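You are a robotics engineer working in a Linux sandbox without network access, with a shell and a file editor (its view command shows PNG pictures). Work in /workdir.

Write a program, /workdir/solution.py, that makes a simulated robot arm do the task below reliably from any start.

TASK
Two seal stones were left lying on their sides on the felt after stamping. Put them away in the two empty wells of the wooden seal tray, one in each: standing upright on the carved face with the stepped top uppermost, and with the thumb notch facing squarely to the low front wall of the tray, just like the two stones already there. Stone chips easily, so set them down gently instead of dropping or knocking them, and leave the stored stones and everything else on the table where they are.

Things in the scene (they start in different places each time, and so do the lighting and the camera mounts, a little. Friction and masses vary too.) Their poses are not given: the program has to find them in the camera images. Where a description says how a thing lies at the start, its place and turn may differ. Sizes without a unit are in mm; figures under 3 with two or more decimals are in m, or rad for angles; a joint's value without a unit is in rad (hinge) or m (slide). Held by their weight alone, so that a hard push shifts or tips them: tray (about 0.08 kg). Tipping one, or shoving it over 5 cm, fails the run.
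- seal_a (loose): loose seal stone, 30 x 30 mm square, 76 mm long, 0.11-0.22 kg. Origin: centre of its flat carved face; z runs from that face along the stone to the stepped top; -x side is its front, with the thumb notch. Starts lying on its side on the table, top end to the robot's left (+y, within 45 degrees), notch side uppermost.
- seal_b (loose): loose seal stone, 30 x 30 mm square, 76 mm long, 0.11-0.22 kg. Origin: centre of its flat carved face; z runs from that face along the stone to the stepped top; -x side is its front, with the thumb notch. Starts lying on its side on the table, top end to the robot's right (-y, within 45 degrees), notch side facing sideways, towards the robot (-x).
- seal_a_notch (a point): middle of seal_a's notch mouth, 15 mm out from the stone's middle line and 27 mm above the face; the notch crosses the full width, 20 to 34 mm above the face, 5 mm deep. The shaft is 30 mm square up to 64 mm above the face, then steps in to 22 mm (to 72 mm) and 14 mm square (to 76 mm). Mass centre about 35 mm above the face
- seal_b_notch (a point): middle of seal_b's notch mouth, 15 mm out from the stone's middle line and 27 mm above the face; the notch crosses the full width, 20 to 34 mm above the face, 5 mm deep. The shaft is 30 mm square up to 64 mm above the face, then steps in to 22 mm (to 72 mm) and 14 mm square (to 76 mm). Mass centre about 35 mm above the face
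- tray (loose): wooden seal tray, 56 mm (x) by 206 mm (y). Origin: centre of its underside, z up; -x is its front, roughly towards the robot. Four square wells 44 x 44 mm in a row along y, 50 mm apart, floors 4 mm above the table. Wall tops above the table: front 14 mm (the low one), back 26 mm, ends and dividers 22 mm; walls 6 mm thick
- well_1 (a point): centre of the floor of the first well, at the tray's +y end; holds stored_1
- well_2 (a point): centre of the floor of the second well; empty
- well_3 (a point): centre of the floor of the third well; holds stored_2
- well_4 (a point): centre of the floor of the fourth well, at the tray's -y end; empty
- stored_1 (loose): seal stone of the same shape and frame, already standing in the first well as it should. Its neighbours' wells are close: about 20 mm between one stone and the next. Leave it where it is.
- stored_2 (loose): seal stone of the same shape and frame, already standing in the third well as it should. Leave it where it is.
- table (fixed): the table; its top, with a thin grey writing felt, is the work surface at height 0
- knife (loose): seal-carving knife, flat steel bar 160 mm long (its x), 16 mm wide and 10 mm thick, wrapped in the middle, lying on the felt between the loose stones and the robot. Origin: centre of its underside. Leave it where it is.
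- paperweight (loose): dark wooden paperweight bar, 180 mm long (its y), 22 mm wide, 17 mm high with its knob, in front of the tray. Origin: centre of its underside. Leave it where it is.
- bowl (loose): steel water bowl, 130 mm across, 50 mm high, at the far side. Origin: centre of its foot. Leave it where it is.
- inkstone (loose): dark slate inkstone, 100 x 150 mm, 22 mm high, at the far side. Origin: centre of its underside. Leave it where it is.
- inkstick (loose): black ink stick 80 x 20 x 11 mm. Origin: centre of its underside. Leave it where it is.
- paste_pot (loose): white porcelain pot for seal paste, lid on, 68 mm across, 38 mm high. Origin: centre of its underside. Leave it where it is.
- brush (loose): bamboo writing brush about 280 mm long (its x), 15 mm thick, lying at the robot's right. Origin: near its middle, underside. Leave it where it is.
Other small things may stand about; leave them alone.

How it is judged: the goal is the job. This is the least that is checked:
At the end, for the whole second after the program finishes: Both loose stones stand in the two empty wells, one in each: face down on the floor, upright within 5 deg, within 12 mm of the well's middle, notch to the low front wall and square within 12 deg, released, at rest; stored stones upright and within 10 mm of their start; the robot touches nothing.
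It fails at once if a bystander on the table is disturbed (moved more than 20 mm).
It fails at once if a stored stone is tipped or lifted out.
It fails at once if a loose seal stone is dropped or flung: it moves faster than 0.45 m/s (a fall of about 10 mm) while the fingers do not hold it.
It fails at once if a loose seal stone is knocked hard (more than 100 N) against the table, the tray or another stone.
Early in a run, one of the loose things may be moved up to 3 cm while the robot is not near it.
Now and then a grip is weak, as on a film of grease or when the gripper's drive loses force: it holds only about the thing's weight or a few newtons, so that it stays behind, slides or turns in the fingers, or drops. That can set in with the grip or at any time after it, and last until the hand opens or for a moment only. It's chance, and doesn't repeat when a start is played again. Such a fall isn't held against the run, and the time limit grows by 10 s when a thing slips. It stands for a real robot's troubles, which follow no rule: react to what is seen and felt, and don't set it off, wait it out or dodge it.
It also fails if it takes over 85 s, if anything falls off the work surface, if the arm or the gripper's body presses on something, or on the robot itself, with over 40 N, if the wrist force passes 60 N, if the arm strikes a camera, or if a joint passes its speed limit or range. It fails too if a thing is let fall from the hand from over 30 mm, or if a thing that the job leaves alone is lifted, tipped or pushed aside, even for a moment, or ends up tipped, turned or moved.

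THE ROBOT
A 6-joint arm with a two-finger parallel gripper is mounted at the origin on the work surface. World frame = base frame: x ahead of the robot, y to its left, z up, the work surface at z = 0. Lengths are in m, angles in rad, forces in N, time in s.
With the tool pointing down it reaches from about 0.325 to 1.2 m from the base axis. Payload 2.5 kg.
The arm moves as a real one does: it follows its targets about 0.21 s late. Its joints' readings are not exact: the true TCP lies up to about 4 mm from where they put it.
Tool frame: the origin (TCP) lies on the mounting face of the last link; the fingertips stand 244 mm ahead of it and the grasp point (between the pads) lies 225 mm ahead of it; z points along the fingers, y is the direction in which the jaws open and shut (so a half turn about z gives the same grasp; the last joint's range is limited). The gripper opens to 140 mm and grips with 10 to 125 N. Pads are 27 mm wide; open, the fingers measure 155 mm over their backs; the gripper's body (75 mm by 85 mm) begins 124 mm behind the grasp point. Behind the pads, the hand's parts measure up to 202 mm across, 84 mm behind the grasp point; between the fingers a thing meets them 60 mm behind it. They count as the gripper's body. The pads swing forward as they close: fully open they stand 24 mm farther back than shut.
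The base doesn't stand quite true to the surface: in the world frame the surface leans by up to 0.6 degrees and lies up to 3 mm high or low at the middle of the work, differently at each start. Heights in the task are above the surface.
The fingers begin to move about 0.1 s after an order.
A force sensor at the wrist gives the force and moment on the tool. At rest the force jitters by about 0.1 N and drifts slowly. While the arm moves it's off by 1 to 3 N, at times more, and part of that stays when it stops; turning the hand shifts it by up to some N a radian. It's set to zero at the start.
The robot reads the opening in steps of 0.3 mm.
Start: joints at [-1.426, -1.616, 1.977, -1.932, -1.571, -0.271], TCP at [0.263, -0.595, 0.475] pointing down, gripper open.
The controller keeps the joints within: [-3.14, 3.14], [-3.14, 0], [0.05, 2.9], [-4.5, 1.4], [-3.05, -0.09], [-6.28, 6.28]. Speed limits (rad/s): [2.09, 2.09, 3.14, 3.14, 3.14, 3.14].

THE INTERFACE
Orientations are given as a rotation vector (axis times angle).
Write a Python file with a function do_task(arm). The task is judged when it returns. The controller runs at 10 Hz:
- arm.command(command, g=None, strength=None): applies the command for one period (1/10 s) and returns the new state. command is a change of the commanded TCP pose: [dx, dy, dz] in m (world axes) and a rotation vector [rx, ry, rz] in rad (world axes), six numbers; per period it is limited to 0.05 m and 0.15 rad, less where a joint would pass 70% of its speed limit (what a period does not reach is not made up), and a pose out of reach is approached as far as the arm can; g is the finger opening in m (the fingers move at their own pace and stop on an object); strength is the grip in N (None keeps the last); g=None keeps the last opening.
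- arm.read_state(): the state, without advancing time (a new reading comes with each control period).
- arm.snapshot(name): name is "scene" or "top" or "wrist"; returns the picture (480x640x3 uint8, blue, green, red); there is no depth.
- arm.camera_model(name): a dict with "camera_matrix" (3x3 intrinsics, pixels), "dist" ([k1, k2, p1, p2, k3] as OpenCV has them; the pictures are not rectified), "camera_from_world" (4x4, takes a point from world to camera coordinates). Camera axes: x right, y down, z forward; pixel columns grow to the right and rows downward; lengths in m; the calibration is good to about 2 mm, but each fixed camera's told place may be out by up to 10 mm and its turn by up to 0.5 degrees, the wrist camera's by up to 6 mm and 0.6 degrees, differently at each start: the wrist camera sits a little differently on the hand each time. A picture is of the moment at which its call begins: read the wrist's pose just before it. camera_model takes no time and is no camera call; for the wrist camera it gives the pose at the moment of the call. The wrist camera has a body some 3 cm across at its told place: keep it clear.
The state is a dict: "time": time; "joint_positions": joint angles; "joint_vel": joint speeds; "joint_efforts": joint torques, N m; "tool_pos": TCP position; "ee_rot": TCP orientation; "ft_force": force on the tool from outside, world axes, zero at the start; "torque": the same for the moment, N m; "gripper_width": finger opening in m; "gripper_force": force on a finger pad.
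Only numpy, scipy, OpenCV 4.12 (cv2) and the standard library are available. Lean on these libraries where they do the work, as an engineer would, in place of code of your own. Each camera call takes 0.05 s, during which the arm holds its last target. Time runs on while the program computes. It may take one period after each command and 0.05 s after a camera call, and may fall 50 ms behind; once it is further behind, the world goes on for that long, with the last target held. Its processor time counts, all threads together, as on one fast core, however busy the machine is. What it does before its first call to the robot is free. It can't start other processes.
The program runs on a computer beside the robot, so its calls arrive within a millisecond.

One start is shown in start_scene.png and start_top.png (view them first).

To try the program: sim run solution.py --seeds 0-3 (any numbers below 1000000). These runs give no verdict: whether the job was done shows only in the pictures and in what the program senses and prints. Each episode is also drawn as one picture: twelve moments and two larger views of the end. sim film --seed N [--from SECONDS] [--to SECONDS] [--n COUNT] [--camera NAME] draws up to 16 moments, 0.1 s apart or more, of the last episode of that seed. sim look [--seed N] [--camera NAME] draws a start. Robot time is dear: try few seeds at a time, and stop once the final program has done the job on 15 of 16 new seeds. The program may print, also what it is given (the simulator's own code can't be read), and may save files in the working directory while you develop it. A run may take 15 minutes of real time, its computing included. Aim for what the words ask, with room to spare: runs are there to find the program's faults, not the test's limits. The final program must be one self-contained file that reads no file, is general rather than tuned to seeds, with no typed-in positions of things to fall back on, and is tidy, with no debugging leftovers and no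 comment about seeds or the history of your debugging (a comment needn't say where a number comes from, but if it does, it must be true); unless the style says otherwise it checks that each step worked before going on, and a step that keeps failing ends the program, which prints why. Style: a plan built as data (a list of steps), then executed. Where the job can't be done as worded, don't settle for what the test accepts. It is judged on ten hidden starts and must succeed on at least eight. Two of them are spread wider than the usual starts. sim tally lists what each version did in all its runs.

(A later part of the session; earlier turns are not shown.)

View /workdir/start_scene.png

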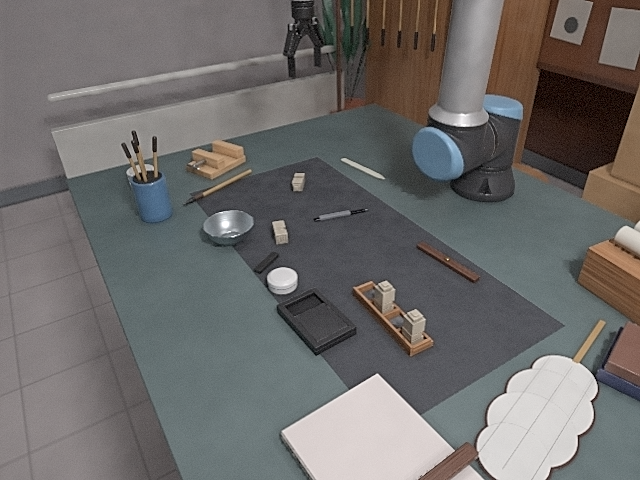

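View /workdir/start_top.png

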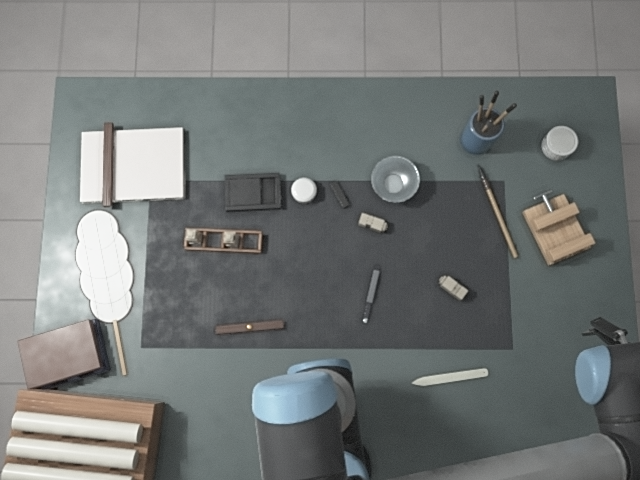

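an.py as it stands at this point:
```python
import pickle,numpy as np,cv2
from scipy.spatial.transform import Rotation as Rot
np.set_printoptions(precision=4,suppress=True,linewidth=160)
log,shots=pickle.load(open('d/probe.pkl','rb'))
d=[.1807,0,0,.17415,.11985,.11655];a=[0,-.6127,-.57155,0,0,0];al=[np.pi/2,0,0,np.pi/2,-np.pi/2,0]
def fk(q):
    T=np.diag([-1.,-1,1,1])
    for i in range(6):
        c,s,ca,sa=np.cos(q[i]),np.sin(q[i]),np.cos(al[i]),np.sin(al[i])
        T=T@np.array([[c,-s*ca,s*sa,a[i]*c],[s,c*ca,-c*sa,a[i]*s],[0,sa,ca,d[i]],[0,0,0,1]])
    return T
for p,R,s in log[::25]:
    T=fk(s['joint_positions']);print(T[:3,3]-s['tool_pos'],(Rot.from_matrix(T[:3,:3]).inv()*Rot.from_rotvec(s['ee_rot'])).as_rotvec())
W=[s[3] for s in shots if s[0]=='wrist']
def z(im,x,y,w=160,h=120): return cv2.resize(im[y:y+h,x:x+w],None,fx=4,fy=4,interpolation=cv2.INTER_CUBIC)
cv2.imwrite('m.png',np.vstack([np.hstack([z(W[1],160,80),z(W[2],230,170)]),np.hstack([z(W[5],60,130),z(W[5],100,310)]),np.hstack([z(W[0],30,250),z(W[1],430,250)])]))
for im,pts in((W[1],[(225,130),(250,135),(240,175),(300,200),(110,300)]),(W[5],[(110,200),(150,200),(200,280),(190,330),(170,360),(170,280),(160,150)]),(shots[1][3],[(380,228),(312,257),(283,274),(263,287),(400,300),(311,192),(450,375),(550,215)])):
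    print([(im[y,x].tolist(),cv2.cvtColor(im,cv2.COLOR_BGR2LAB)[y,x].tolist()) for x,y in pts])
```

```bash
cd /workdir; cat > p1.py <<'E'
"""Put two lying seal stones upright into the empty wells of the seal tray.

Each stone is picked up with a tilted hand, stood on a free patch of felt, gripped again from
above and lowered into its well until the floor is felt. The top camera gives the rough layout;
all close work is measured by fitting box models to the wrist camera's pictures.
"""
import itertools
from collections import namedtuple
from dataclasses import dataclass

import cv2
import numpy as np
from scipy.ndimage import uniform_filter1d
from scipy.spatial.transform import Rotation

cv2.setNumThreads(1)

MM = 0.001
DEG = np.pi / 180
UP = np.array([0.0, 0.0, 1.0])


class StepFailed(Exception):
    """A step did not have the result it should have had."""


# ---------------------------------------------------------------- geometry

def frame(rotation=np.eye(3), position=(0, 0, 0)):
    pose = np.eye(4)
    pose[:3, :3], pose[:3, 3] = rotation, position
    return pose


def turn(axes, angles):
    return Rotation.from_euler(axes, angles).as_matrix()


def shift(x=0.0, y=0.0, z=0.0):
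    return frame(position=(x, y, z))


def apply(pose, points):
    return np.asarray(points) @ pose[:3, :3].T + pose[:3, 3]


def unit(vector):
    return vector / np.linalg.norm(vector)


def wrap(angle):
    return (angle + np.pi) % (2 * np.pi) - np.pi


def heading(vector):
    return np.arctan2(vector[1], vector[0])


def lean(pose):
    """Angle between a pose's z axis and the vertical."""
    return np.arccos(np.clip(pose[2, 2], -1, 1))


def difference(a, b):
    """Distance and angle between two poses."""
    return (np.linalg.norm(a[:3, 3] - b[:3, 3]),
            Rotation.from_matrix(a[:3, :3].T @ b[:3, :3]).magnitude())


class Solid:
    """A union of boxes (x0, x1, y0, y1, z0, z1 in mm), with points sampled along its edges."""

    def __init__(self, boxes, spacing):
        bounds = np.reshape(boxes, (-1, 3, 2)) * MM
        self.low, self.high = bounds[..., 0], bounds[..., 1]
        self.corners = np.array([list(itertools.product(*box)) for box in bounds])
        self.middle = (self.low.min(0) + self.high.max(0)) / 2
        points, tangents = [], []
        for box, axis in itertools.product(bounds, range(3)):
            count = max(2, round(np.ptp(box[axis]) / spacing))
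            spans = list(box)
            spans[axis] = box[axis, 0] + np.ptp(box[axis]) * (np.arange(count) + 0.5) / count
            line = np.array(list(itertools.product(*spans)))
            # A true edge has material in one or three of the four quadrants around it.
            around = np.insert([[1, 1], [1, -1], [-1, 1], [-1, -1]], axis, 0, axis=1) * 0.1 * MM
            line = line[sum(self.contains(line + step).astype(int) for step in around) % 2 == 1]
            points.append(line)
            tangents.append(np.tile(np.eye(3)[axis], (len(line), 1)))
        self.points, self.tangents = np.vstack(points), np.vstack(tangents)

    def contains(self, points, margin=0.0):
        points = points[:, None]
        return ((points > self.low - margin) & (points < self.high + margin)).all(2).any(1)

    def seen_from(self, eye):
        """Which edge points the solid does not itself hide from the eye."""
        start = self.points[:, None]
        ray = eye - start + 1e-9
        near, far = (self.low + 0.05 * MM - start) / ray, (self.high - 0.05 * MM - start) / ray
        enter, leave = np.minimum(near, far).max(2), np.maximum(near, far).min(2)
        return ~((enter < leave) & (leave > 0)).any(1)

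    def lowest(self, pose):
        return apply(pose, self.corners.reshape(-1, 3))[:, 2].min()


STONE = Solid([(-15, 15, -15, 15, 0, 20), (-10, 15, -15, 15, 20, 34), (-15, 15, -15, 15, 34, 64),
               (-11, 11, -11, 11, 64, 72), (-7, 7, -7, 7, 72, 76)], 2.5 * MM)
TRAY = Solid([(-28, -22, -103, 103, 0, 14), (22, 28, -103, 103, 0, 26)]
             + [(-28, 22, y - 3, y + 3, 0, 22) for y in range(-100, 101, 50)], 4 * MM)
WELLS = {number: shift(0, (125 - 50 * number) * MM, 4 * MM) for number in (1, 2, 3, 4)}
STORED_WELLS = (1, 3)
QUARTER_TURNS = [frame(turn("z", k * np.pi / 2)) for k in range(4)]

# The hand's frame is the tool frame moved to the grasp point.
TOOL_FROM_HAND = shift(z=225 * MM)
FULLY_OPEN = 140 * MM


def tip_reach(opening):
    """How far the fingertips stand ahead of the grasp point, in mm; they swing on an arc."""
    return np.sqrt(100 ** 2 - (opening / MM / 2 - 5) ** 2) - 81


def hand_parts(opening):
    """Corner points, in the hand's frame, of convex parts that cover the gripper."""
    half, tip = opening / MM / 2, tip_reach(opening)

    def slab(half_width, y0, y1, z):
        return list(itertools.product((-half_width, half_width), (y0, y1), (z,)))

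    pad = slab(14, half, half + 8, tip) + slab(14, half, half + 14, tip - 60)
    knuckle = slab(15, half, half + 25, tip - 58) + slab(15, half, half + 32, tip - 85)
    links = slab(19, half + 2, half + 32, tip - 72) + slab(21, 10, 72, -150)
    finger = np.array([pad, knuckle, links])
    body = slab(36, -43, 43, -124) + slab(36, -43, 43, -160)
    return np.vstack([finger, finger * (1, -1, 1), [body]]) * MM


# ---------------------------------------------------------------- vision

Fit = namedtuple("Fit", "pose score")
Edges = namedtuple("Edges", "local world pixels normals")

# How far a first guess may be out: along x, y, z and about x, y, z.
RESTING = np.array([30 * MM, 30 * MM, 6 * MM, 1 * DEG, 1 * DEG, 30 * DEG])
ANYHOW = np.array([30 * MM, 30 * MM, 20 * MM, 15 * DEG, 15 * DEG, 30 * DEG])
GRIPPED = np.array([15 * MM, 2 * MM, 15 * MM, 1 * DEG, 20 * DEG, 1 * DEG])
MOUNTED = np.array([6 * MM, 6 * MM, 6 * MM, 0.3 * DEG, 0.3 * DEG, 0.3 * DEG])


class View:
    """An undistorted picture with its camera pose, colour masks and a mask of hidden parts."""

    def __init__(self, image, intrinsics, camera):
        self.intrinsics, self.camera = intrinsics, camera
        self.from_world = np.linalg.inv(camera)
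        lab = cv2.cvtColor(image, cv2.COLOR_BGR2LAB).astype(np.float32)
        self.lab = cv2.GaussianBlur(lab, (0, 0), 0.7)
        sample = lab[::8, ::8].reshape(-1, 3)
        grey = sample[np.argsort(np.abs(sample[:, 1:] - 128).sum(1))[:len(sample) // 2]]
        felt = np.median(grey, axis=0)
        light, red, yellow = cv2.split(self.lab - felt)
        cream = (yellow > 3.5) & (red < 0.45 * yellow) & (red > -yellow) & (light > 15)
        self.stone = (cream | (self.lab[..., 0] > 240)).astype(np.uint8)
        self.wood = ((red > 3) & (yellow > 2) & (red > 0.3 * yellow)).astype(np.uint8)
        self.hidden = np.zeros(image.shape[:2], np.uint8)

    def project(self, points):
        pixels = apply(self.from_world, points) @ self.intrinsics.T
        return pixels[..., :2] / np.maximum(pixels[..., 2:], 0.01)

    def on_plane(self, pixels, height):
        """Where the rays through the pixels meet a level plane."""
        pixels = np.asarray(pixels, float)
        rays = np.insert(pixels, 2, 1, axis=-1) @ np.linalg.inv(self.intrinsics).T
        rays = rays @ self.camera[:3, :3].T
        return self.camera[:3, 3] + rays * (height - self.camera[2, 3]) / rays[..., 2:]

    def pixels_per_metre(self, point):
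        return self.intrinsics[0, 0] / apply(self.from_world, point)[2]

    def silhouette(self, parts, pose):
        mask = np.zeros_like(self.hidden)
        for part in np.round(self.project(apply(pose, parts)) * 16).astype(np.int32):
            cv2.fillConvexPoly(mask, cv2.convexHull(part), 1, shift=4)
        return mask

    def hide(self, parts, pose, margin):
        """Leave out what the parts cover, and `margin` pixels around it."""
        self.hidden |= cv2.dilate(self.silhouette(parts, pose), np.ones((2 * margin + 1,) * 2))

    def map_of(self, layer, height, corner, cell, shape):
        """Resample an image layer onto a level grid: columns along x, rows along y."""
        grid = np.array([[cell, 0, corner[0]], [0, cell, corner[1]], [0, 0, height], [0, 0, 1]])
        return cv2.warpPerspective(layer, self.intrinsics @ self.from_world[:3] @ grid, shape,
                                   flags=cv2.INTER_LINEAR | cv2.WARP_INVERSE_MAP)

    def edges(self, solid, pose):
        """The solid's edge points that this picture shows."""
        seen = solid.seen_from(apply(np.linalg.inv(pose), self.camera[:3, 3]))
        local = solid.points[seen]
        world = apply(pose, local)
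        pixels = self.project(world)
        along = self.project(apply(pose, local + solid.tangents[seen] * MM)) - pixels
        normals = along[:, ::-1] * (1, -1) / (np.linalg.norm(along, axis=1, keepdims=True) + 1e-9)
        height, width = self.hidden.shape
        keep = ((pixels > 4) & (pixels < (width - 5, height - 5))).all(1)
        keep[keep] = self.hidden[tuple(np.round(pixels[keep, ::-1]).astype(int).T)] == 0
        return Edges(local[keep], world[keep], pixels[keep], normals[keep])

    def across(self, layer, edges, offsets):
        """Values of an image layer along each edge point's normal."""
        at = edges.pixels[:, None] + edges.normals[:, None] * np.asarray(offsets)[:, None]
        return cv2.remap(layer, at.astype(np.float32), None, cv2.INTER_LINEAR,
                         borderMode=cv2.BORDER_REPLICATE).astype(np.float32)

    def contrast(self, edges, offsets):
        """Strength of the colour step at each offset from each edge point."""
        step = (self.across(self.lab, edges, offsets + 0.8)
                - self.across(self.lab, edges, offsets - 0.8))
        return np.linalg.norm(step, axis=2)

    def outline_side(self, solid, pose, edges):
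        """+1 or -1 where an edge point is on the solid's outline (the inner side), else 0."""
        inside = self.across(self.silhouette(solid.corners, pose), edges, [-2.5, 2.5])
        return inside[:, 1] - inside[:, 0]

    def sensitivity(self, edges, pivot, axes):
        """How each edge point moves along its normal as the solid shifts and turns."""
        step = 1e-4
        moves = [*axes.T] + [np.cross(axis, edges.world - pivot) for axis in axes.T]
        return np.stack([((self.project(edges.world + step * move) - edges.pixels)
                          * edges.normals).sum(1) / step for move in moves], axis=1)


MIN_EDGE_POINTS = 25


def refine(view, solid, guess, spread, mask=None, axes=np.eye(3), reach=10 * MM):
    """Fit a pose: first the outline to a colour mask, then all edges to the picture's."""
    pivot = apply(guess, solid.middle)
    scale = view.pixels_per_metre(pivot)
    stages = [] if mask is None else [(True, max(3, k * reach * scale)) for k in (1, 0.7, 0.4, 0.3)]
    stages += [(False, pixels) for pixels in (3.5, 2.5, 2)]
    soft_mask = None if mask is None else cv2.blur(mask * 100, (3, 3))
    pose, motion = guess, np.zeros(6)
    for by_outline, pixels in stages:
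        edges = view.edges(solid, pose)
        if len(edges.local) < MIN_EDGE_POINTS:
            return Fit(guess, 0.0)
        offsets = np.arange(-pixels, pixels + 0.01, 1.0 if by_outline else 0.25)
        if by_outline:
            strength = view.outline_side(solid, pose, edges)[:, None] * (
                view.across(soft_mask, edges, offsets + 1) - view.across(soft_mask, edges, offsets - 1))
            strength[view.across(view.hidden, edges, offsets) > 0] = 0
        else:
            strength = view.contrast(edges, offsets)
        best = np.argmax(strength * (1 - 0.3 * (offsets / pixels) ** 2), axis=1)
        trust = np.clip((strength[np.arange(len(best)), best] - 4) / 16, 0, 1)
        trust *= (best > 0) & (best < len(offsets) - 1)
        jacobian = view.sensitivity(edges, apply(pose, solid.middle), axes) * spread
        change = np.zeros(6)
        for tolerance in (pixels, pixels / 2, pixels / 4):
            miss = offsets[best] - jacobian @ change
            weight = trust / (1 + (miss / tolerance) ** 2) / max(pixels, 2) ** 2
            change = np.linalg.solve(jacobian.T * weight @ jacobian + np.eye(6),
                                     jacobian.T * weight @ offsets[best] - motion)
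        motion += change
        translation, rotation = (motion * spread).reshape(2, 3) @ axes.T
        pose = (frame(Rotation.from_rotvec(rotation).as_matrix(), pivot + translation)
                @ frame(position=-pivot) @ guess)
    return Fit(pose, agreement(view, solid, pose, mask))


def edge_support(view, edges):
    """For each edge point, 0 to 1: whether the picture has an edge just there."""
    strength = view.contrast(edges, np.arange(-2.5, 2.6, 0.5))
    near = strength[:, 3:-3].max(1)
    return np.clip((near - 3) / 7, 0, 1) * (near > 0.8 * strength.max(1))


def agreement(view, solid, pose, mask):
    """0 to 1: how well the picture shows the solid's edges and its outline."""
    edges = view.edges(solid, pose)
    if len(edges.local) < MIN_EDGE_POINTS:
        return 0.0
    support = edge_support(view, edges).mean()
    side = view.outline_side(solid, pose, edges)
    if mask is None or not side.any():
        return support
    sides = view.across(mask, edges, [-2.5, 2.5])
    return (support + ((sides[:, 1] - sides[:, 0]) * side > 0)[side != 0].mean()) / 2


def best_stone_fit(view, guesses, blob, spread, axes=np.eye(3), tries=3):
    """Refine the guesses whose silhouettes cover the blob best; return the best fit."""
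    shown = 1 - view.hidden
    area = cv2.countNonZero(blob)

    def overlap(pose):
        silhouette = view.silhouette(STONE.corners, pose) & shown
        both = cv2.countNonZero(silhouette & blob)
        return both / max(cv2.countNonZero(silhouette) + area - both, 1)

    ranked = sorted(guesses, key=overlap, reverse=True)[:tries]
    fits = [refine(view, STONE, guess, spread, view.stone, axes) for guess in ranked]
    return max(fits, key=lambda fit: fit.score)


def notch_evidence(view, pose):
    """For each quarter turn of a stone about its axis, how well the picture shows its notch."""
    evidence = []
    for quarter in QUARTER_TURNS:
        edges = view.edges(STONE, pose @ quarter)
        x, _, z = edges.local.T / MM
        middle = (z > 19.9) & (z < 34.1)
        # The notch's rim says little, as faint seams run round the stone at the same heights.
        telling = middle & (x > -14.9)
        evidence.append((edge_support(view, edges)[telling] - 0.4).sum() if telling.any() else 0.0)
    return np.array(evidence)


def stone_blobs(view):
    """Masks and centres (pixels) of the stone-coloured patches of about a stone's size."""
    mask = cv2.morphologyEx(view.stone & (1 - view.hidden), cv2.MORPH_OPEN, np.ones((3, 3)))
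    count, labels, stats, centres = cv2.connectedComponentsWithStats(mask)
    for label in range(1, count):
        scale = view.pixels_per_metre(view.on_plane(centres[label], 30 * MM))
        if 500 < stats[label, cv2.CC_STAT_AREA] / (scale * MM) ** 2 < 6000:
            yield (labels == label).astype(np.uint8), centres[label]


def fit_blob(view, blob, centre, floor, leans, spread):
    """Fit a stone of unknown heading to a blob, trying each of the given leans."""
    fits = []
    for tilt in leans:
        guesses = []
        for azimuth in np.arange(0, 360 if tilt else 90, 15) * DEG:
            pose = frame(turn("ZY", (azimuth, tilt))) @ frame(position=-STONE.middle)
            guesses.append(frame(position=view.on_plane(centre, floor - STONE.lowest(pose))) @ pose)
        fit = best_stone_fit(view, guesses, blob, spread, tries=2 if tilt else 1)
        ends_swapped = (fit.pose @ frame(turn("y", np.pi), 2 * STONE.middle) @ shift(z=3 * MM))
        fits.append(fit)
        if tilt > 75 * DEG:
            fits.append(refine(view, STONE, ends_swapped, spread, view.stone))
    return max(fits, key=lambda fit: fit.score)


def match_tray(view, centre, extent, cell, yaws, floor, filled):
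    """Search level maps of wood and stone colour for the tray; returns a rough pose."""
    size, margin = int(2 * extent / cell), int(125 * MM / cell)
    corner = np.array(centre[:2]) - extent - margin * cell
    shape = (size + 2 * margin + 1,) * 2
    shown = 1.0 - view.hidden.astype(np.float32)
    maps = np.dstack([view.map_of((layer - np.float32(0.3)) * shown, floor + height, corner, cell, shape)
                      for layer, height in ((view.wood, 18 * MM), (view.stone, 64 * MM))])
    grid = np.stack(np.meshgrid(*[np.arange(-margin, margin + 1) * cell] * 2, [10 * MM]), axis=-1)
    points = grid.reshape(-1, 3)
    walls = TRAY.contains(points, 1 * MM)
    wood = 2.0 * walls - (TRAY.contains(points, 12 * MM) & ~TRAY.contains(points, 5 * MM)) * 0.5
    stones = sum((np.abs(points - WELLS[well][:3, 3])[:, :2] < 14 * MM).all(1) for well in filled)
    template = np.stack([wood, 1.5 * stones], axis=1).reshape(*grid.shape[:2], 2).astype(np.float32)
    matches = []
    for yaw in yaws:
        spin = cv2.getRotationMatrix2D((margin, margin), -yaw / DEG, 1)
        scores = cv2.matchTemplate(maps, cv2.warpAffine(template, spin, template.shape[:2]), cv2.TM_CCORR)
        _, score, _, at = cv2.minMaxLoc(scores)
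        matches.append(Fit(frame(turn("z", yaw), (*(corner + (np.array(at) + margin) * cell), floor)), score))
    return max(matches, key=lambda fit: fit.score).pose


def locate_pads(views):
    """Pose of the open hand in the wrist camera's frame, from pictures with different grounds."""
    half, tip = FULLY_OPEN / MM / 2, tip_reach(FULLY_OPEN)
    pads = Solid([(-13.5, 13.5, y, y + 7.5, tip - 45, tip) for y in (half, -half - 7.5)], 1.5 * MM)
    real = pads.points[:, 2] > (tip - 44.9) * MM
    pads.points, pads.tangents = pads.points[real], pads.tangents[real]
    view = views[0]
    view.lab = np.dstack([each.lab[..., 0] for each in views])
    edges = view.edges(pads, np.eye(4))
    offsets = np.arange(-40, 40.1, 0.5)
    strength = np.sqrt(np.minimum(view.contrast(edges, offsets), 40))
    steps = np.arange(-9, 9.1, 0.75) * MM
    shifts = np.array(list(itertools.product(steps, steps, steps[::2])))
    moved = view.sensitivity(edges, pads.middle, np.eye(3))[:, :3] @ shifts.T
    index = np.clip(np.round(2 * (moved + 40)).astype(int), 0, len(offsets) - 1)
    votes = np.take_along_axis(strength, index, axis=1).sum(0)
    return refine(view, pads, frame(position=shifts[votes.argmax()]), MOUNTED)
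E
cat > viz.py <<'E'
import cv2,numpy as np
def draw(S,view,im,items,zoom=3,size=None,hid=True):
    o=cv2.resize(im,None,fx=zoom,fy=zoom,interpolation=cv2.INTER_CUBIC)
    if hid:
        for c in cv2.findContours(cv2.resize(view.hidden,None,fx=zoom,fy=zoom,interpolation=0),cv2.RETR_LIST,cv2.CHAIN_APPROX_SIMPLE)[0]: cv2.polylines(o,[c],True,(255,128,0),1)
    for solid,pose in items:
        e=view.edges(solid,pose)
        if not len(e.pixels): continue
        sup=S.edge_support(view,e)
        for p,s in zip(e.pixels,sup): cv2.circle(o,tuple(np.round((p+.5)*zoom-.5).astype(int)),1,(0,160,0) if s>.5 else (0,0,255),-1)
    if size:
        solid,pose=items[0]; c=(view.project(S.apply(pose,solid.middle))*zoom)
        o=cv2.getRectSubPix(o,size,(float(np.round(c[0]))+.5,float(np.round(c[1]))+.5))
    return o
def sheet(ims,n):
    ims=list(ims)
    while len(ims)%n: ims.append(ims[0]*0)
    return np.vstack([np.hstack(ims[i:i+n]) for i in range(0,len(ims),n)])
E
cat > t1.py <<'E'
import pickle,time,p1 as S
from p1 import *
from viz import *
np.set_printoptions(precision=4,suppress=True,linewidth=160)
log,shots=pickle.load(open('d/probe.pkl','rb'))
def hand(s): return frame(Rotation.from_rotvec(s['ee_rot']).as_matrix(),s['tool_pos'])@TOOL_FROM_HAND
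und=lambda m,im: cv2.undistort(im,m['camera_matrix'],m['dist'])
W=[x for x in shots if x[0]=='wrist']
hc=np.linalg.inv(W[0][2]['camera_from_world']@hand(W[0][1]))
for idx in ((0,1,5),(0,0,0),(1,1,1),(5,5,5)):
    t=time.process_time()
    f=locate_pads([View(und(W[i][2],W[i][3]),W[i][2]['camera_matrix'],hc) for i in idx]);print(f.pose[:3,3],Rotation.from_matrix(f.pose[:3,:3]).as_rotvec()/DEG,f.score,time.process_time()-t)
    if idx==(0,1,5): hc2=np.linalg.inv(f.pose)@hc
print(hc2)
out=[];full=[]
n,s,m,im=shots[1];im=und(m,im);v=View(im,m['camera_matrix'],np.linalg.inv(m['camera_from_world']))
t=time.process_time();tr=match_tray(v,(.6,0),.45,4*MM,np.arange(-60,61,5)*DEG,0,(1,3));print(tr[:3,3],heading(tr[:3,0])/DEG,time.process_time()-t)
for b,c in stone_blobs(v):
    t=time.process_time();f=fit_blob(v,b,c,0,[np.pi/2],RESTING);print('top',c,b.sum(),f.pose[:3,3],f.pose[:3,2],f.score,time.process_time()-t)
for n,s,m,im in W[1:]:
    im=und(m,im);v=View(im,m['camera_matrix'],hand(s)@hc2);v.hide(hand_parts(s['gripper_width']),hand(s),2)
    it=[]
    for b,c in stone_blobs(v):
        t=time.process_time();f=fit_blob(v,b,c,0,[0,np.pi/2],RESTING);ev=notch_evidence(v,f.pose);P=f.pose@QUARTER_TURNS[ev.argmax()]
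        print(c,f.pose[:3,3],f.pose[:3,2],round(f.score,2),ev,time.process_time()-t)
        out.append(draw(S,v,im,[(STONE,P)],3,(420,420)))
    if s['tool_pos'][1]>.2:
        t=time.process_time();g=match_tray(v,tr[:3,3],.05,2*MM,heading(tr[:3,0])+np.arange(-12,13,3)*DEG,0,(1,3))
        for w in (1,3): v.hide(STONE.corners,g@WELLS[w],5)
        f=refine(v,TRAY,g,RESTING,v.wood,reach=7*MM);print('tray',g[:3,3],f.pose[:3,3],heading(f.pose[:3,0])/DEG,f.score,time.process_time()-t)
        it=[(TRAY,f.pose)]
    o=draw(S,v,im,it,1); full.append(o); full.append(np.dstack([v.stone*255,v.stone*255,(v.stone|v.wood)*255]))
cv2.imwrite('m.png',sheet(out,4));cv2.imwrite('m2.png',sheet(full,4))
E
python3 t1.py
```

View /workdir/m.png

View /workdir/m2.png

```text
[-0.0032 -0.0034 -0.0031] [ 0.0392  0.032  -0.1804] 0.8273941 0.535703263
[-0.0029 -0.0035 -0.0029] [-0.1376  0.0069  0.2117] 0.5812868 0.31084248999999997
[-0.0032 -0.0032 -0.003 ] [-0.0129  0.0088 -0.065 ] 0.8052242 0.404572081
[-0.0031 -0.0036 -0.0028] [ 0.1347  0.0959 -0.2578] 0.7879566 0.44141900300000003
[[-0.0028 -0.9801 -0.1985  0.0686]
 [ 1.     -0.003   0.0008  0.0072]
 [-0.0013 -0.1985  0.9801 -0.2019]
 [ 0.      0.      0.      1.    ]]
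[0.45  0.226 0.   ] 15.000000000000002 0.31386752500000004
top [346.179   73.8312] 391 [ 1.057  -0.0031  0.0149] [ 0.0262 -0.9997 -0.    ] 0.2612506353936228 0.05431053600000002
top [ 20.1805 107.0226] 266 [1.0074 0.855  0.015 ] [-0.2161  0.9764  0.0001] 0.3892435471180582 0.043469760999999885
top [ 38.9493 138.2246] 414 [0.8927 0.8188 0.0152] [ 0.9996 -0.0279 -0.0001] 0.31843475364952634 0.047496404999999964
top [ 23.5538 136.6769] 65 [0.8961 0.836  0.0149] [0.2803 0.9599 0.0001] 0.17105241669137983 0.04737852500000006
top [ 22.1143 149.5143] 105 [0.8488 0.8498 0.015 ] [0.6871 0.7266 0.    ] 0.22740292251110078 0.04803978800000008
top [ 21.3905 163.2952] 105 [0.8153 0.8459 0.0148] [-0.039   0.9992  0.001 ] 0.3649489352525758 0.046856075
top [ 23.5321 192.6491] 530 [0.7306 0.9032 0.0152] [ 0.585  -0.8111 -0.0002] 0.24249798217986493 0.04803771300000026
top [310.9969 190.205 ] 322 [0.7257 0.1007 0.0148] [ 0.0906 -0.9959  0.0003] 0.37424506382508715 0.055064961000000245
top [503.1527 220.3144] 334 [ 0.6557 -0.465   0.0152] [-0.9993 -0.0382 -0.0002] 0.40758358256917604 0.051216226999999837
top [ 17.3553 213.1711] 76 [0.7136 0.9099 0.0151] [-0.6952 -0.7188 -0.    ] 0.1326513400241252 0.04404370499999999
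top [ 34.3014 214.5205] 73 [0.6529 0.8098 0.0149] [ 0.8394  0.5435 -0.0001] 0.25807711011485046 0.04861588799999961
top [383.9908 226.8862] 325 [ 0.6067 -0.1623  0.0148] [0.1408 0.99   0.0005] 0.9147977894645627 0.048637881999999966
top [311.3323 255.9367] 316 [0.5578 0.1036 0.0143] [-0.5188 -0.8549 -0.0017] 0.8854836307941599 0.04534002699999995
top [ 79.6277 263.1277] 94 [0.4992 0.6756 0.0148] [ 0.879   0.4768 -0.0004] 0.3107951621812089 0.047587390999999535
top [110.1102 263.178 ] 118 [0.5301 0.5803 0.0149] [0.429  0.9033 0.0009] 0.223070644591687 0.04704571900000065
top [262.8153 286.242 ] 157 [0.5078 0.2221 0.0151] [-0.9343 -0.3564  0.0002] 0.519419021722747 0.047555733000000266
top [224.9726 296.3493] 146 [0.4444 0.3532 0.0147] [-0.1217 -0.9926 -0.0014] 0.5023138064485757 0.0485794799999999
top [121.7385 353.9704] 371 [0.2773 0.5904 0.0156] [ 0.9717  0.2361 -0.0001] 0.3466120709001628 0.041857045000000426
top [452.4734 371.7552] 621 [ 0.2236 -0.3386  0.0149] [-0.0818  0.9966 -0.0001] 0.6123379315728339 0.050040217000000276
[237.849  135.2819] [ 0.614  -0.1805  0.0072] [0.1267 0.9919 0.0096] 0.98 [17.4     5.2017  7.2     4.4689] 0.058865758999999684
[634.9269 194.4869] [ 0.5353 -0.4872  0.0156] [0.9981 0.0614 0.0001] 0.94 [ 3.6     3.6    -3.7747 -0.0647] 0.053477494000000014
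[ 14.7579 230.0785] [0.5322 0.028  0.0143] [ 0.4849  0.8746 -0.0042] 0.77 [6.     3.6    3.     0.8874] 0.06431894799999949
[310.8186  16.2441] [0.6981 0.0489 0.0013] [-0.0029  0.0068  1.    ] 0.27 [-0.8     4.7738  0.2    -6.8   ] 0.0697360309999997
[580.0814 146.3642] [ 0.6043 -0.2016  0.0069] [0.123  0.9924 0.0076] 0.9 [13.2     0.4906 18.      6.2   ] 0.06748039500000047
[303.5359 226.6018] [0.5611 0.086  0.0091] [-0.477  -0.8789 -0.0007] 0.91 [9.3767 8.8    3.6682 5.6682] 0.072028435
[44.4551  9.4372] [0.7214 0.4093 0.0153] [ 0.0104  0.9999 -0.001 ] 0.58 [ 2.6    -8.1095 -5.2    -2.8   ] 0.06533963600000003
[579.1586  15.8389] [0.7024 0.0585 0.0149] [ 0.5352 -0.8447  0.0016] 0.39 [ 1.4929  1.4929  1.3469 -3.2   ] 0.06306626900000012
[546.2862 224.8599] [0.5609 0.0846 0.0094] [-0.4721 -0.8815  0.0013] 0.96 [19.7857 16.2    13.0882  7.0337] 0.072428135
tray [0.462 0.21  0.   ] [ 0.455   0.2095 -0.0025] 12.523268837548983 0.9274315357208252 0.07277519700000035
[567.3274   7.1176] [0.7824 0.4253 0.0133] [-0.999  -0.0444  0.0002] 0.7 [ 9.6    -0.2078  9.3959  7.2   ] 0.0624805119999996
[157.8299 187.2504] [ 0.4392  0.2814 -0.0022] [-0.0236 -0.007   0.9997] 0.82 [7.2    2.6    3.     2.3633] 0.06826481000000051
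tray [0.458 0.21  0.   ] [ 0.455   0.2082 -0.0036] 12.449336155239147 0.8648811837499456 0.07761351199999922
[125.4614 197.2926] [ 0.4386  0.2815 -0.0027] [-0.021  -0.0053  0.9998] 0.81 [7.2    1.9416 2.2772 1.2192] 0.0679554299999996
tray [0.46 0.21 0.  ] [ 0.4551  0.2087 -0.0036] 12.374855929514933 0.8784274538358052 0.07463520399999979
```

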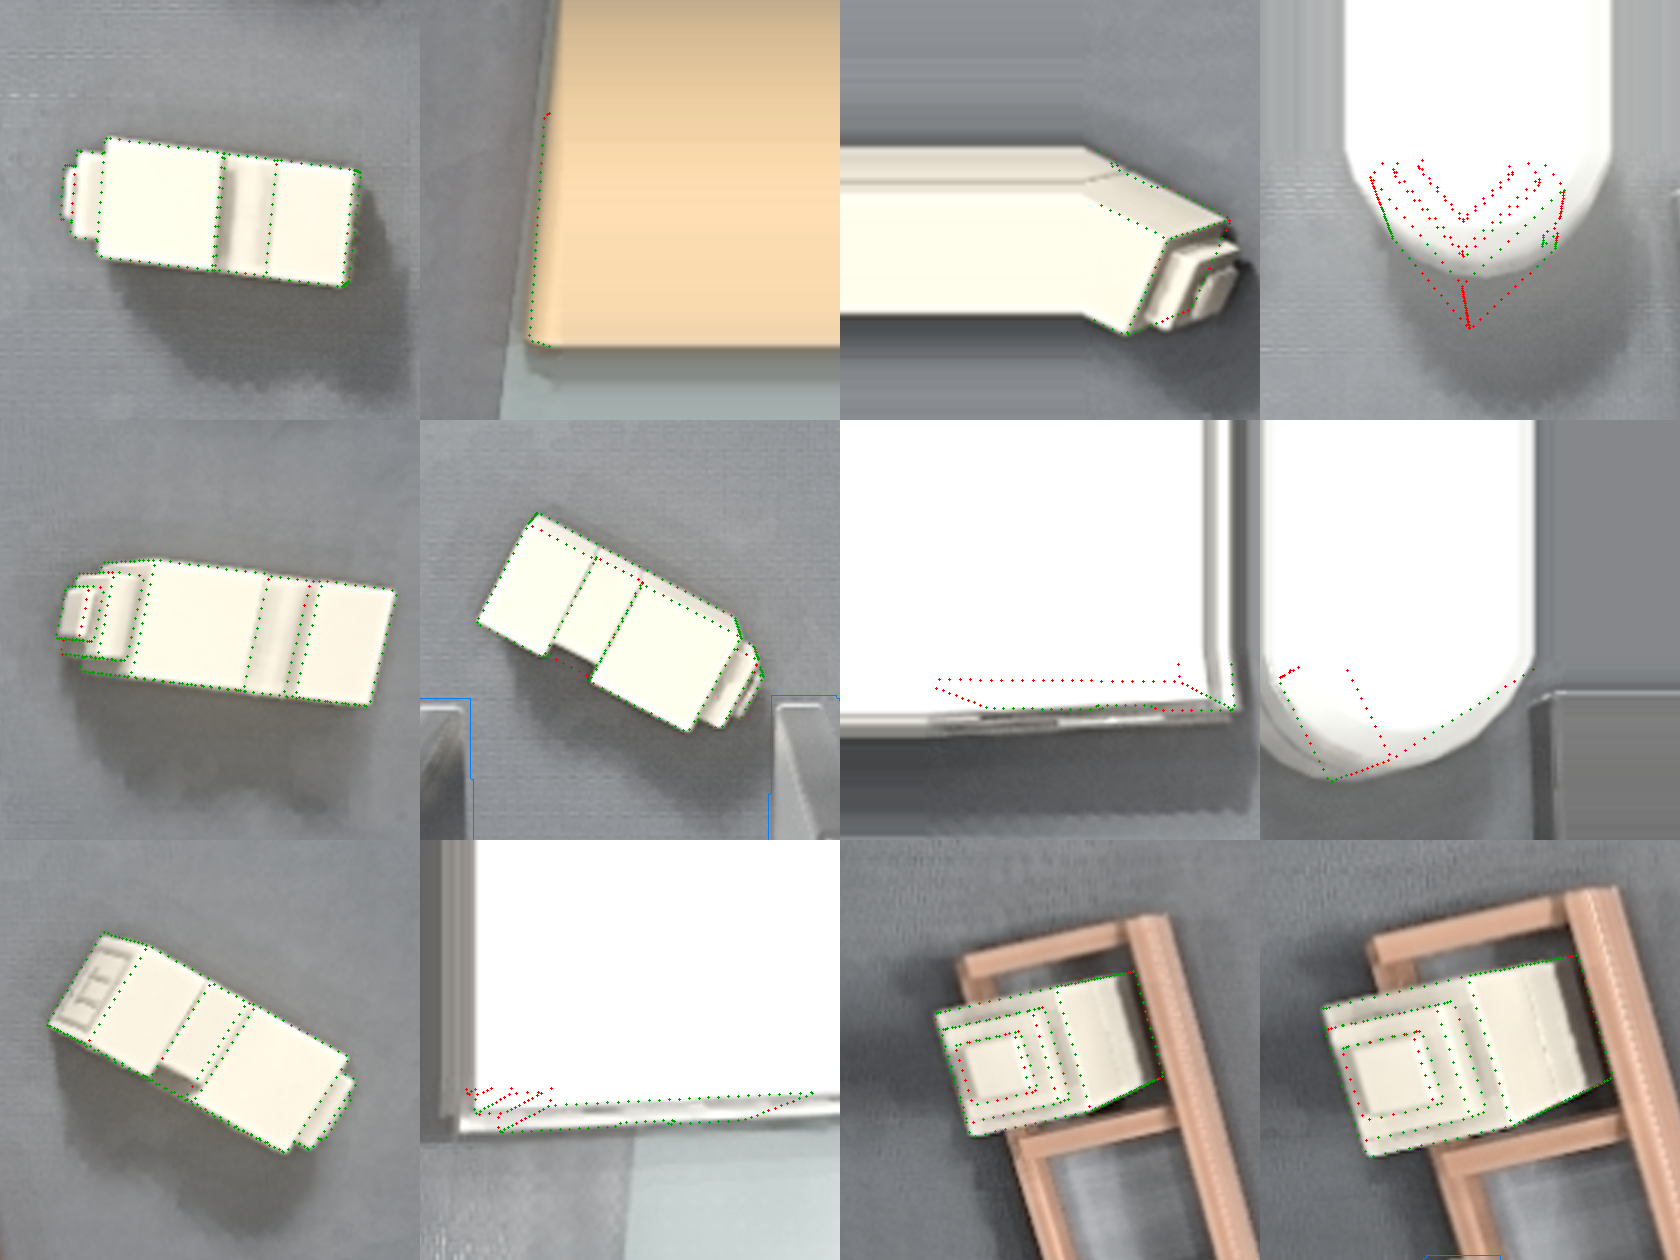

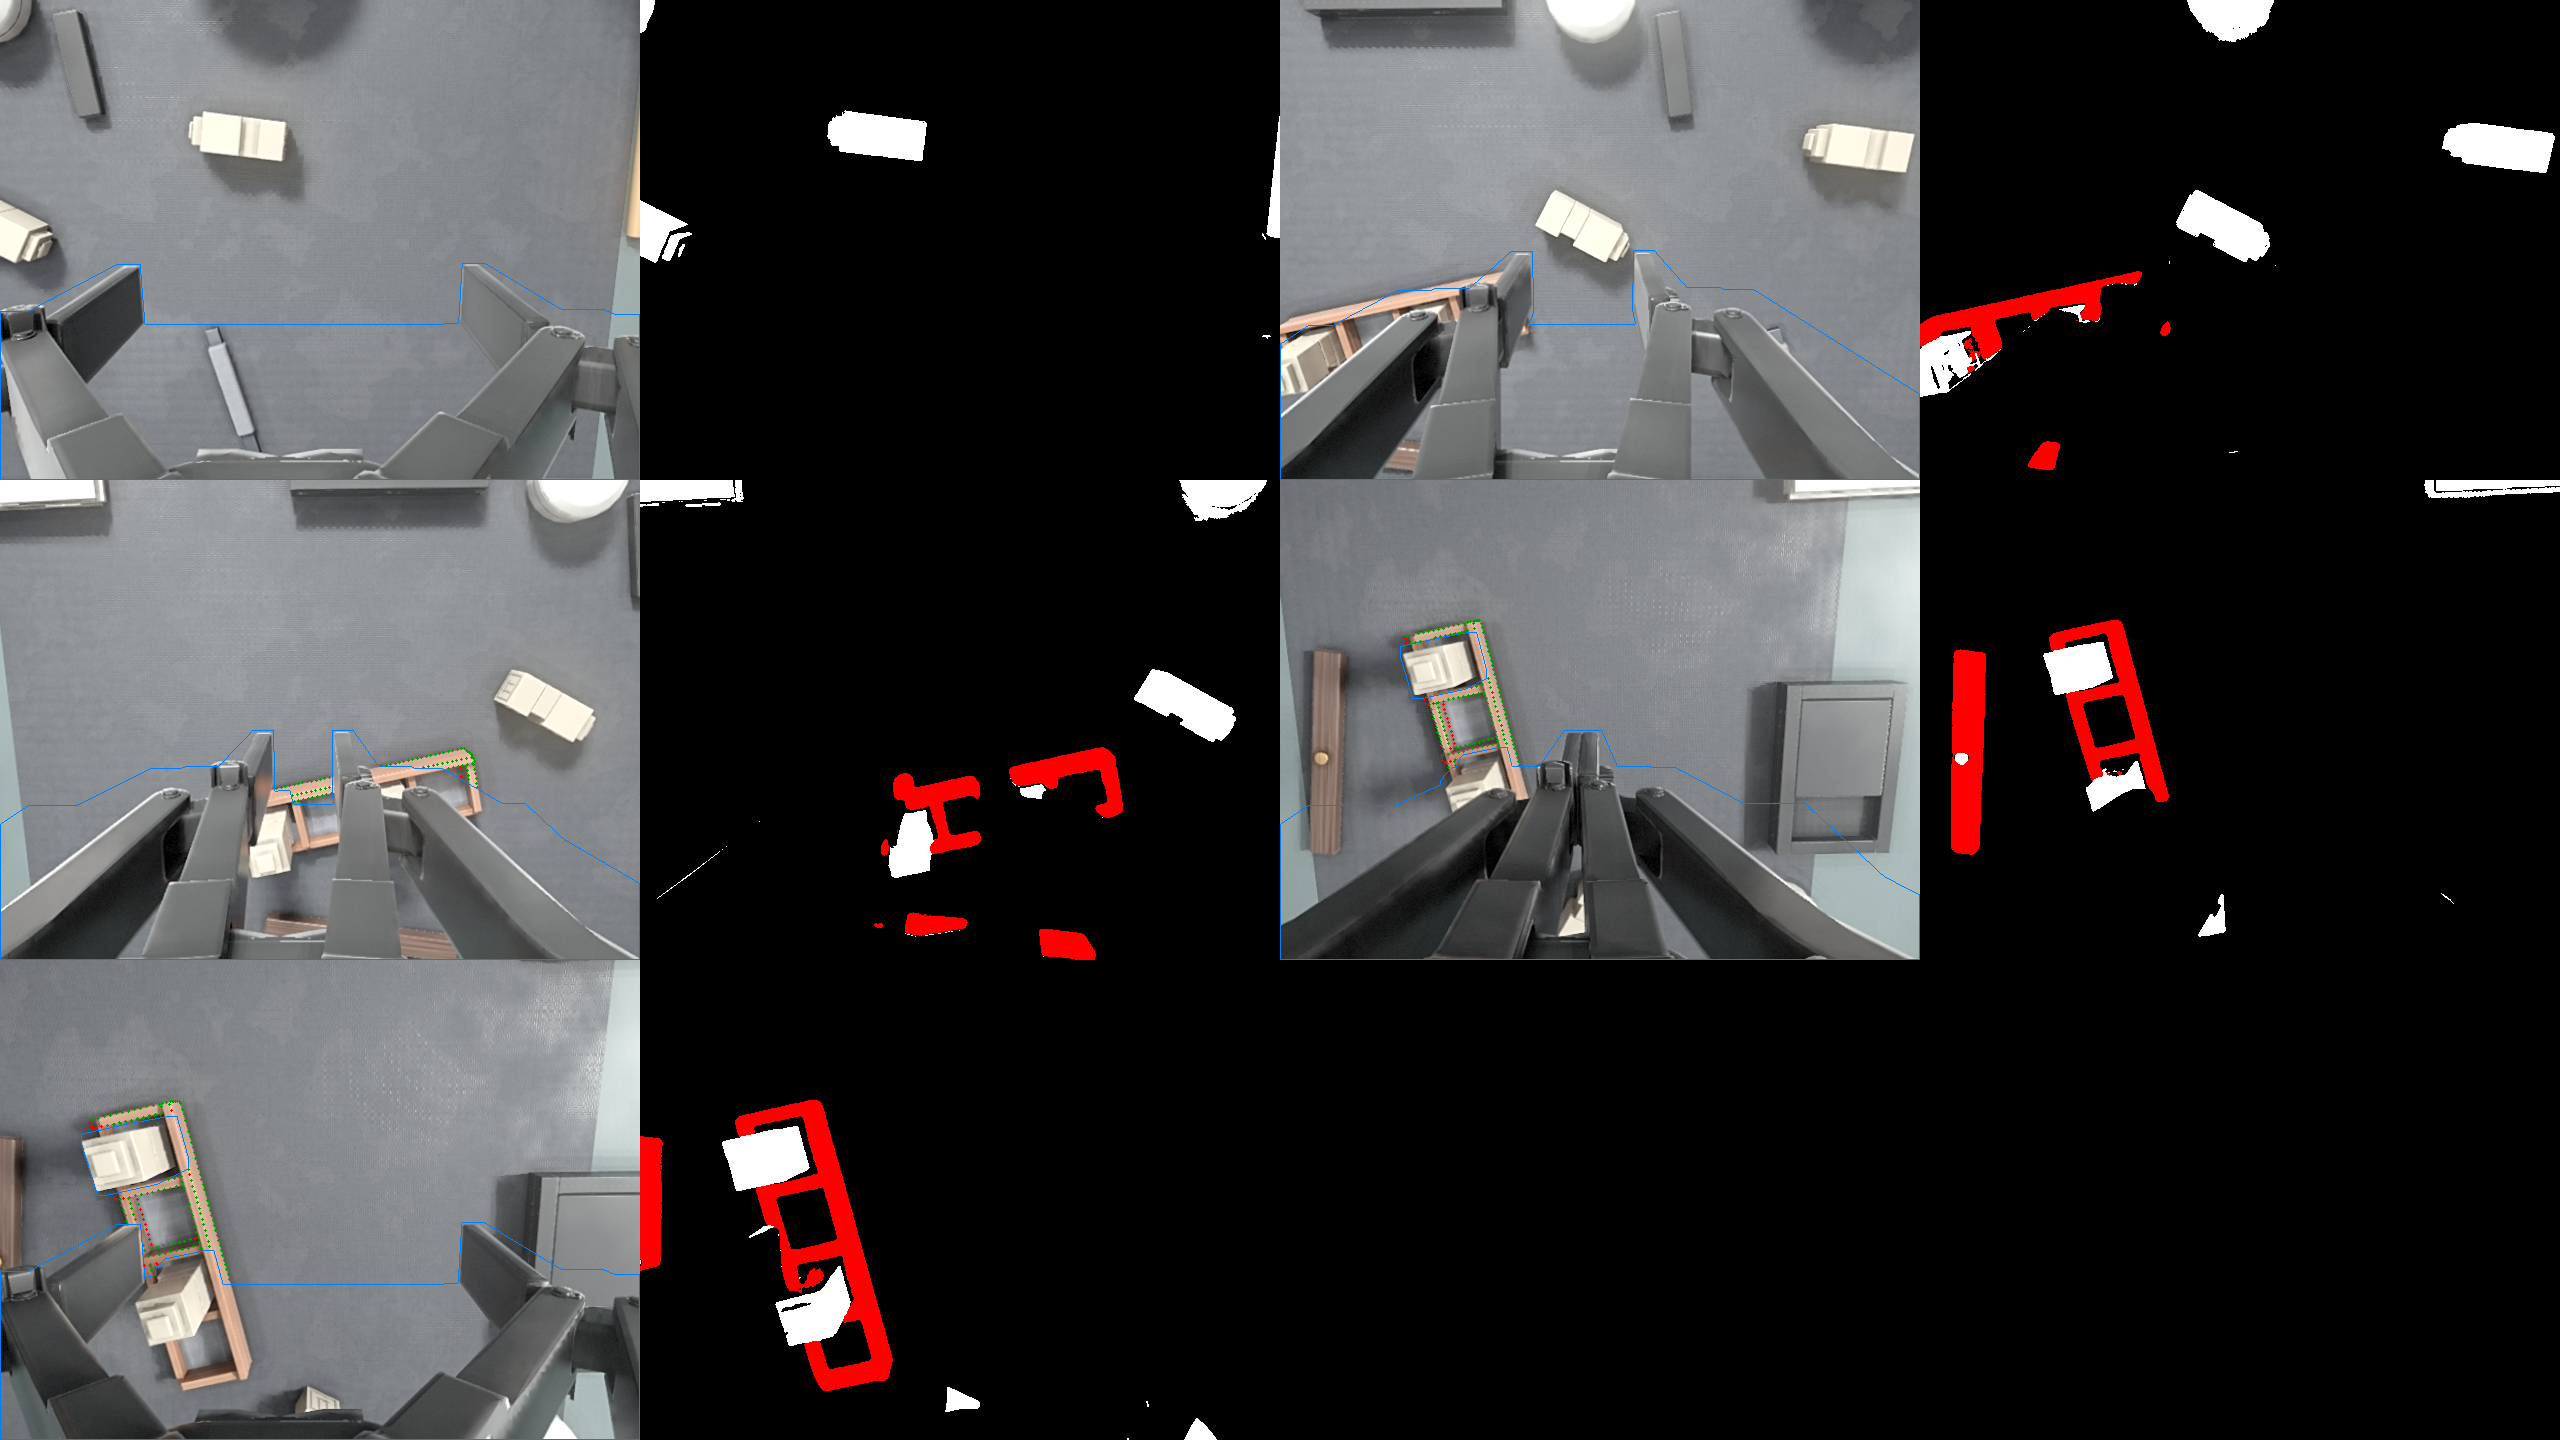

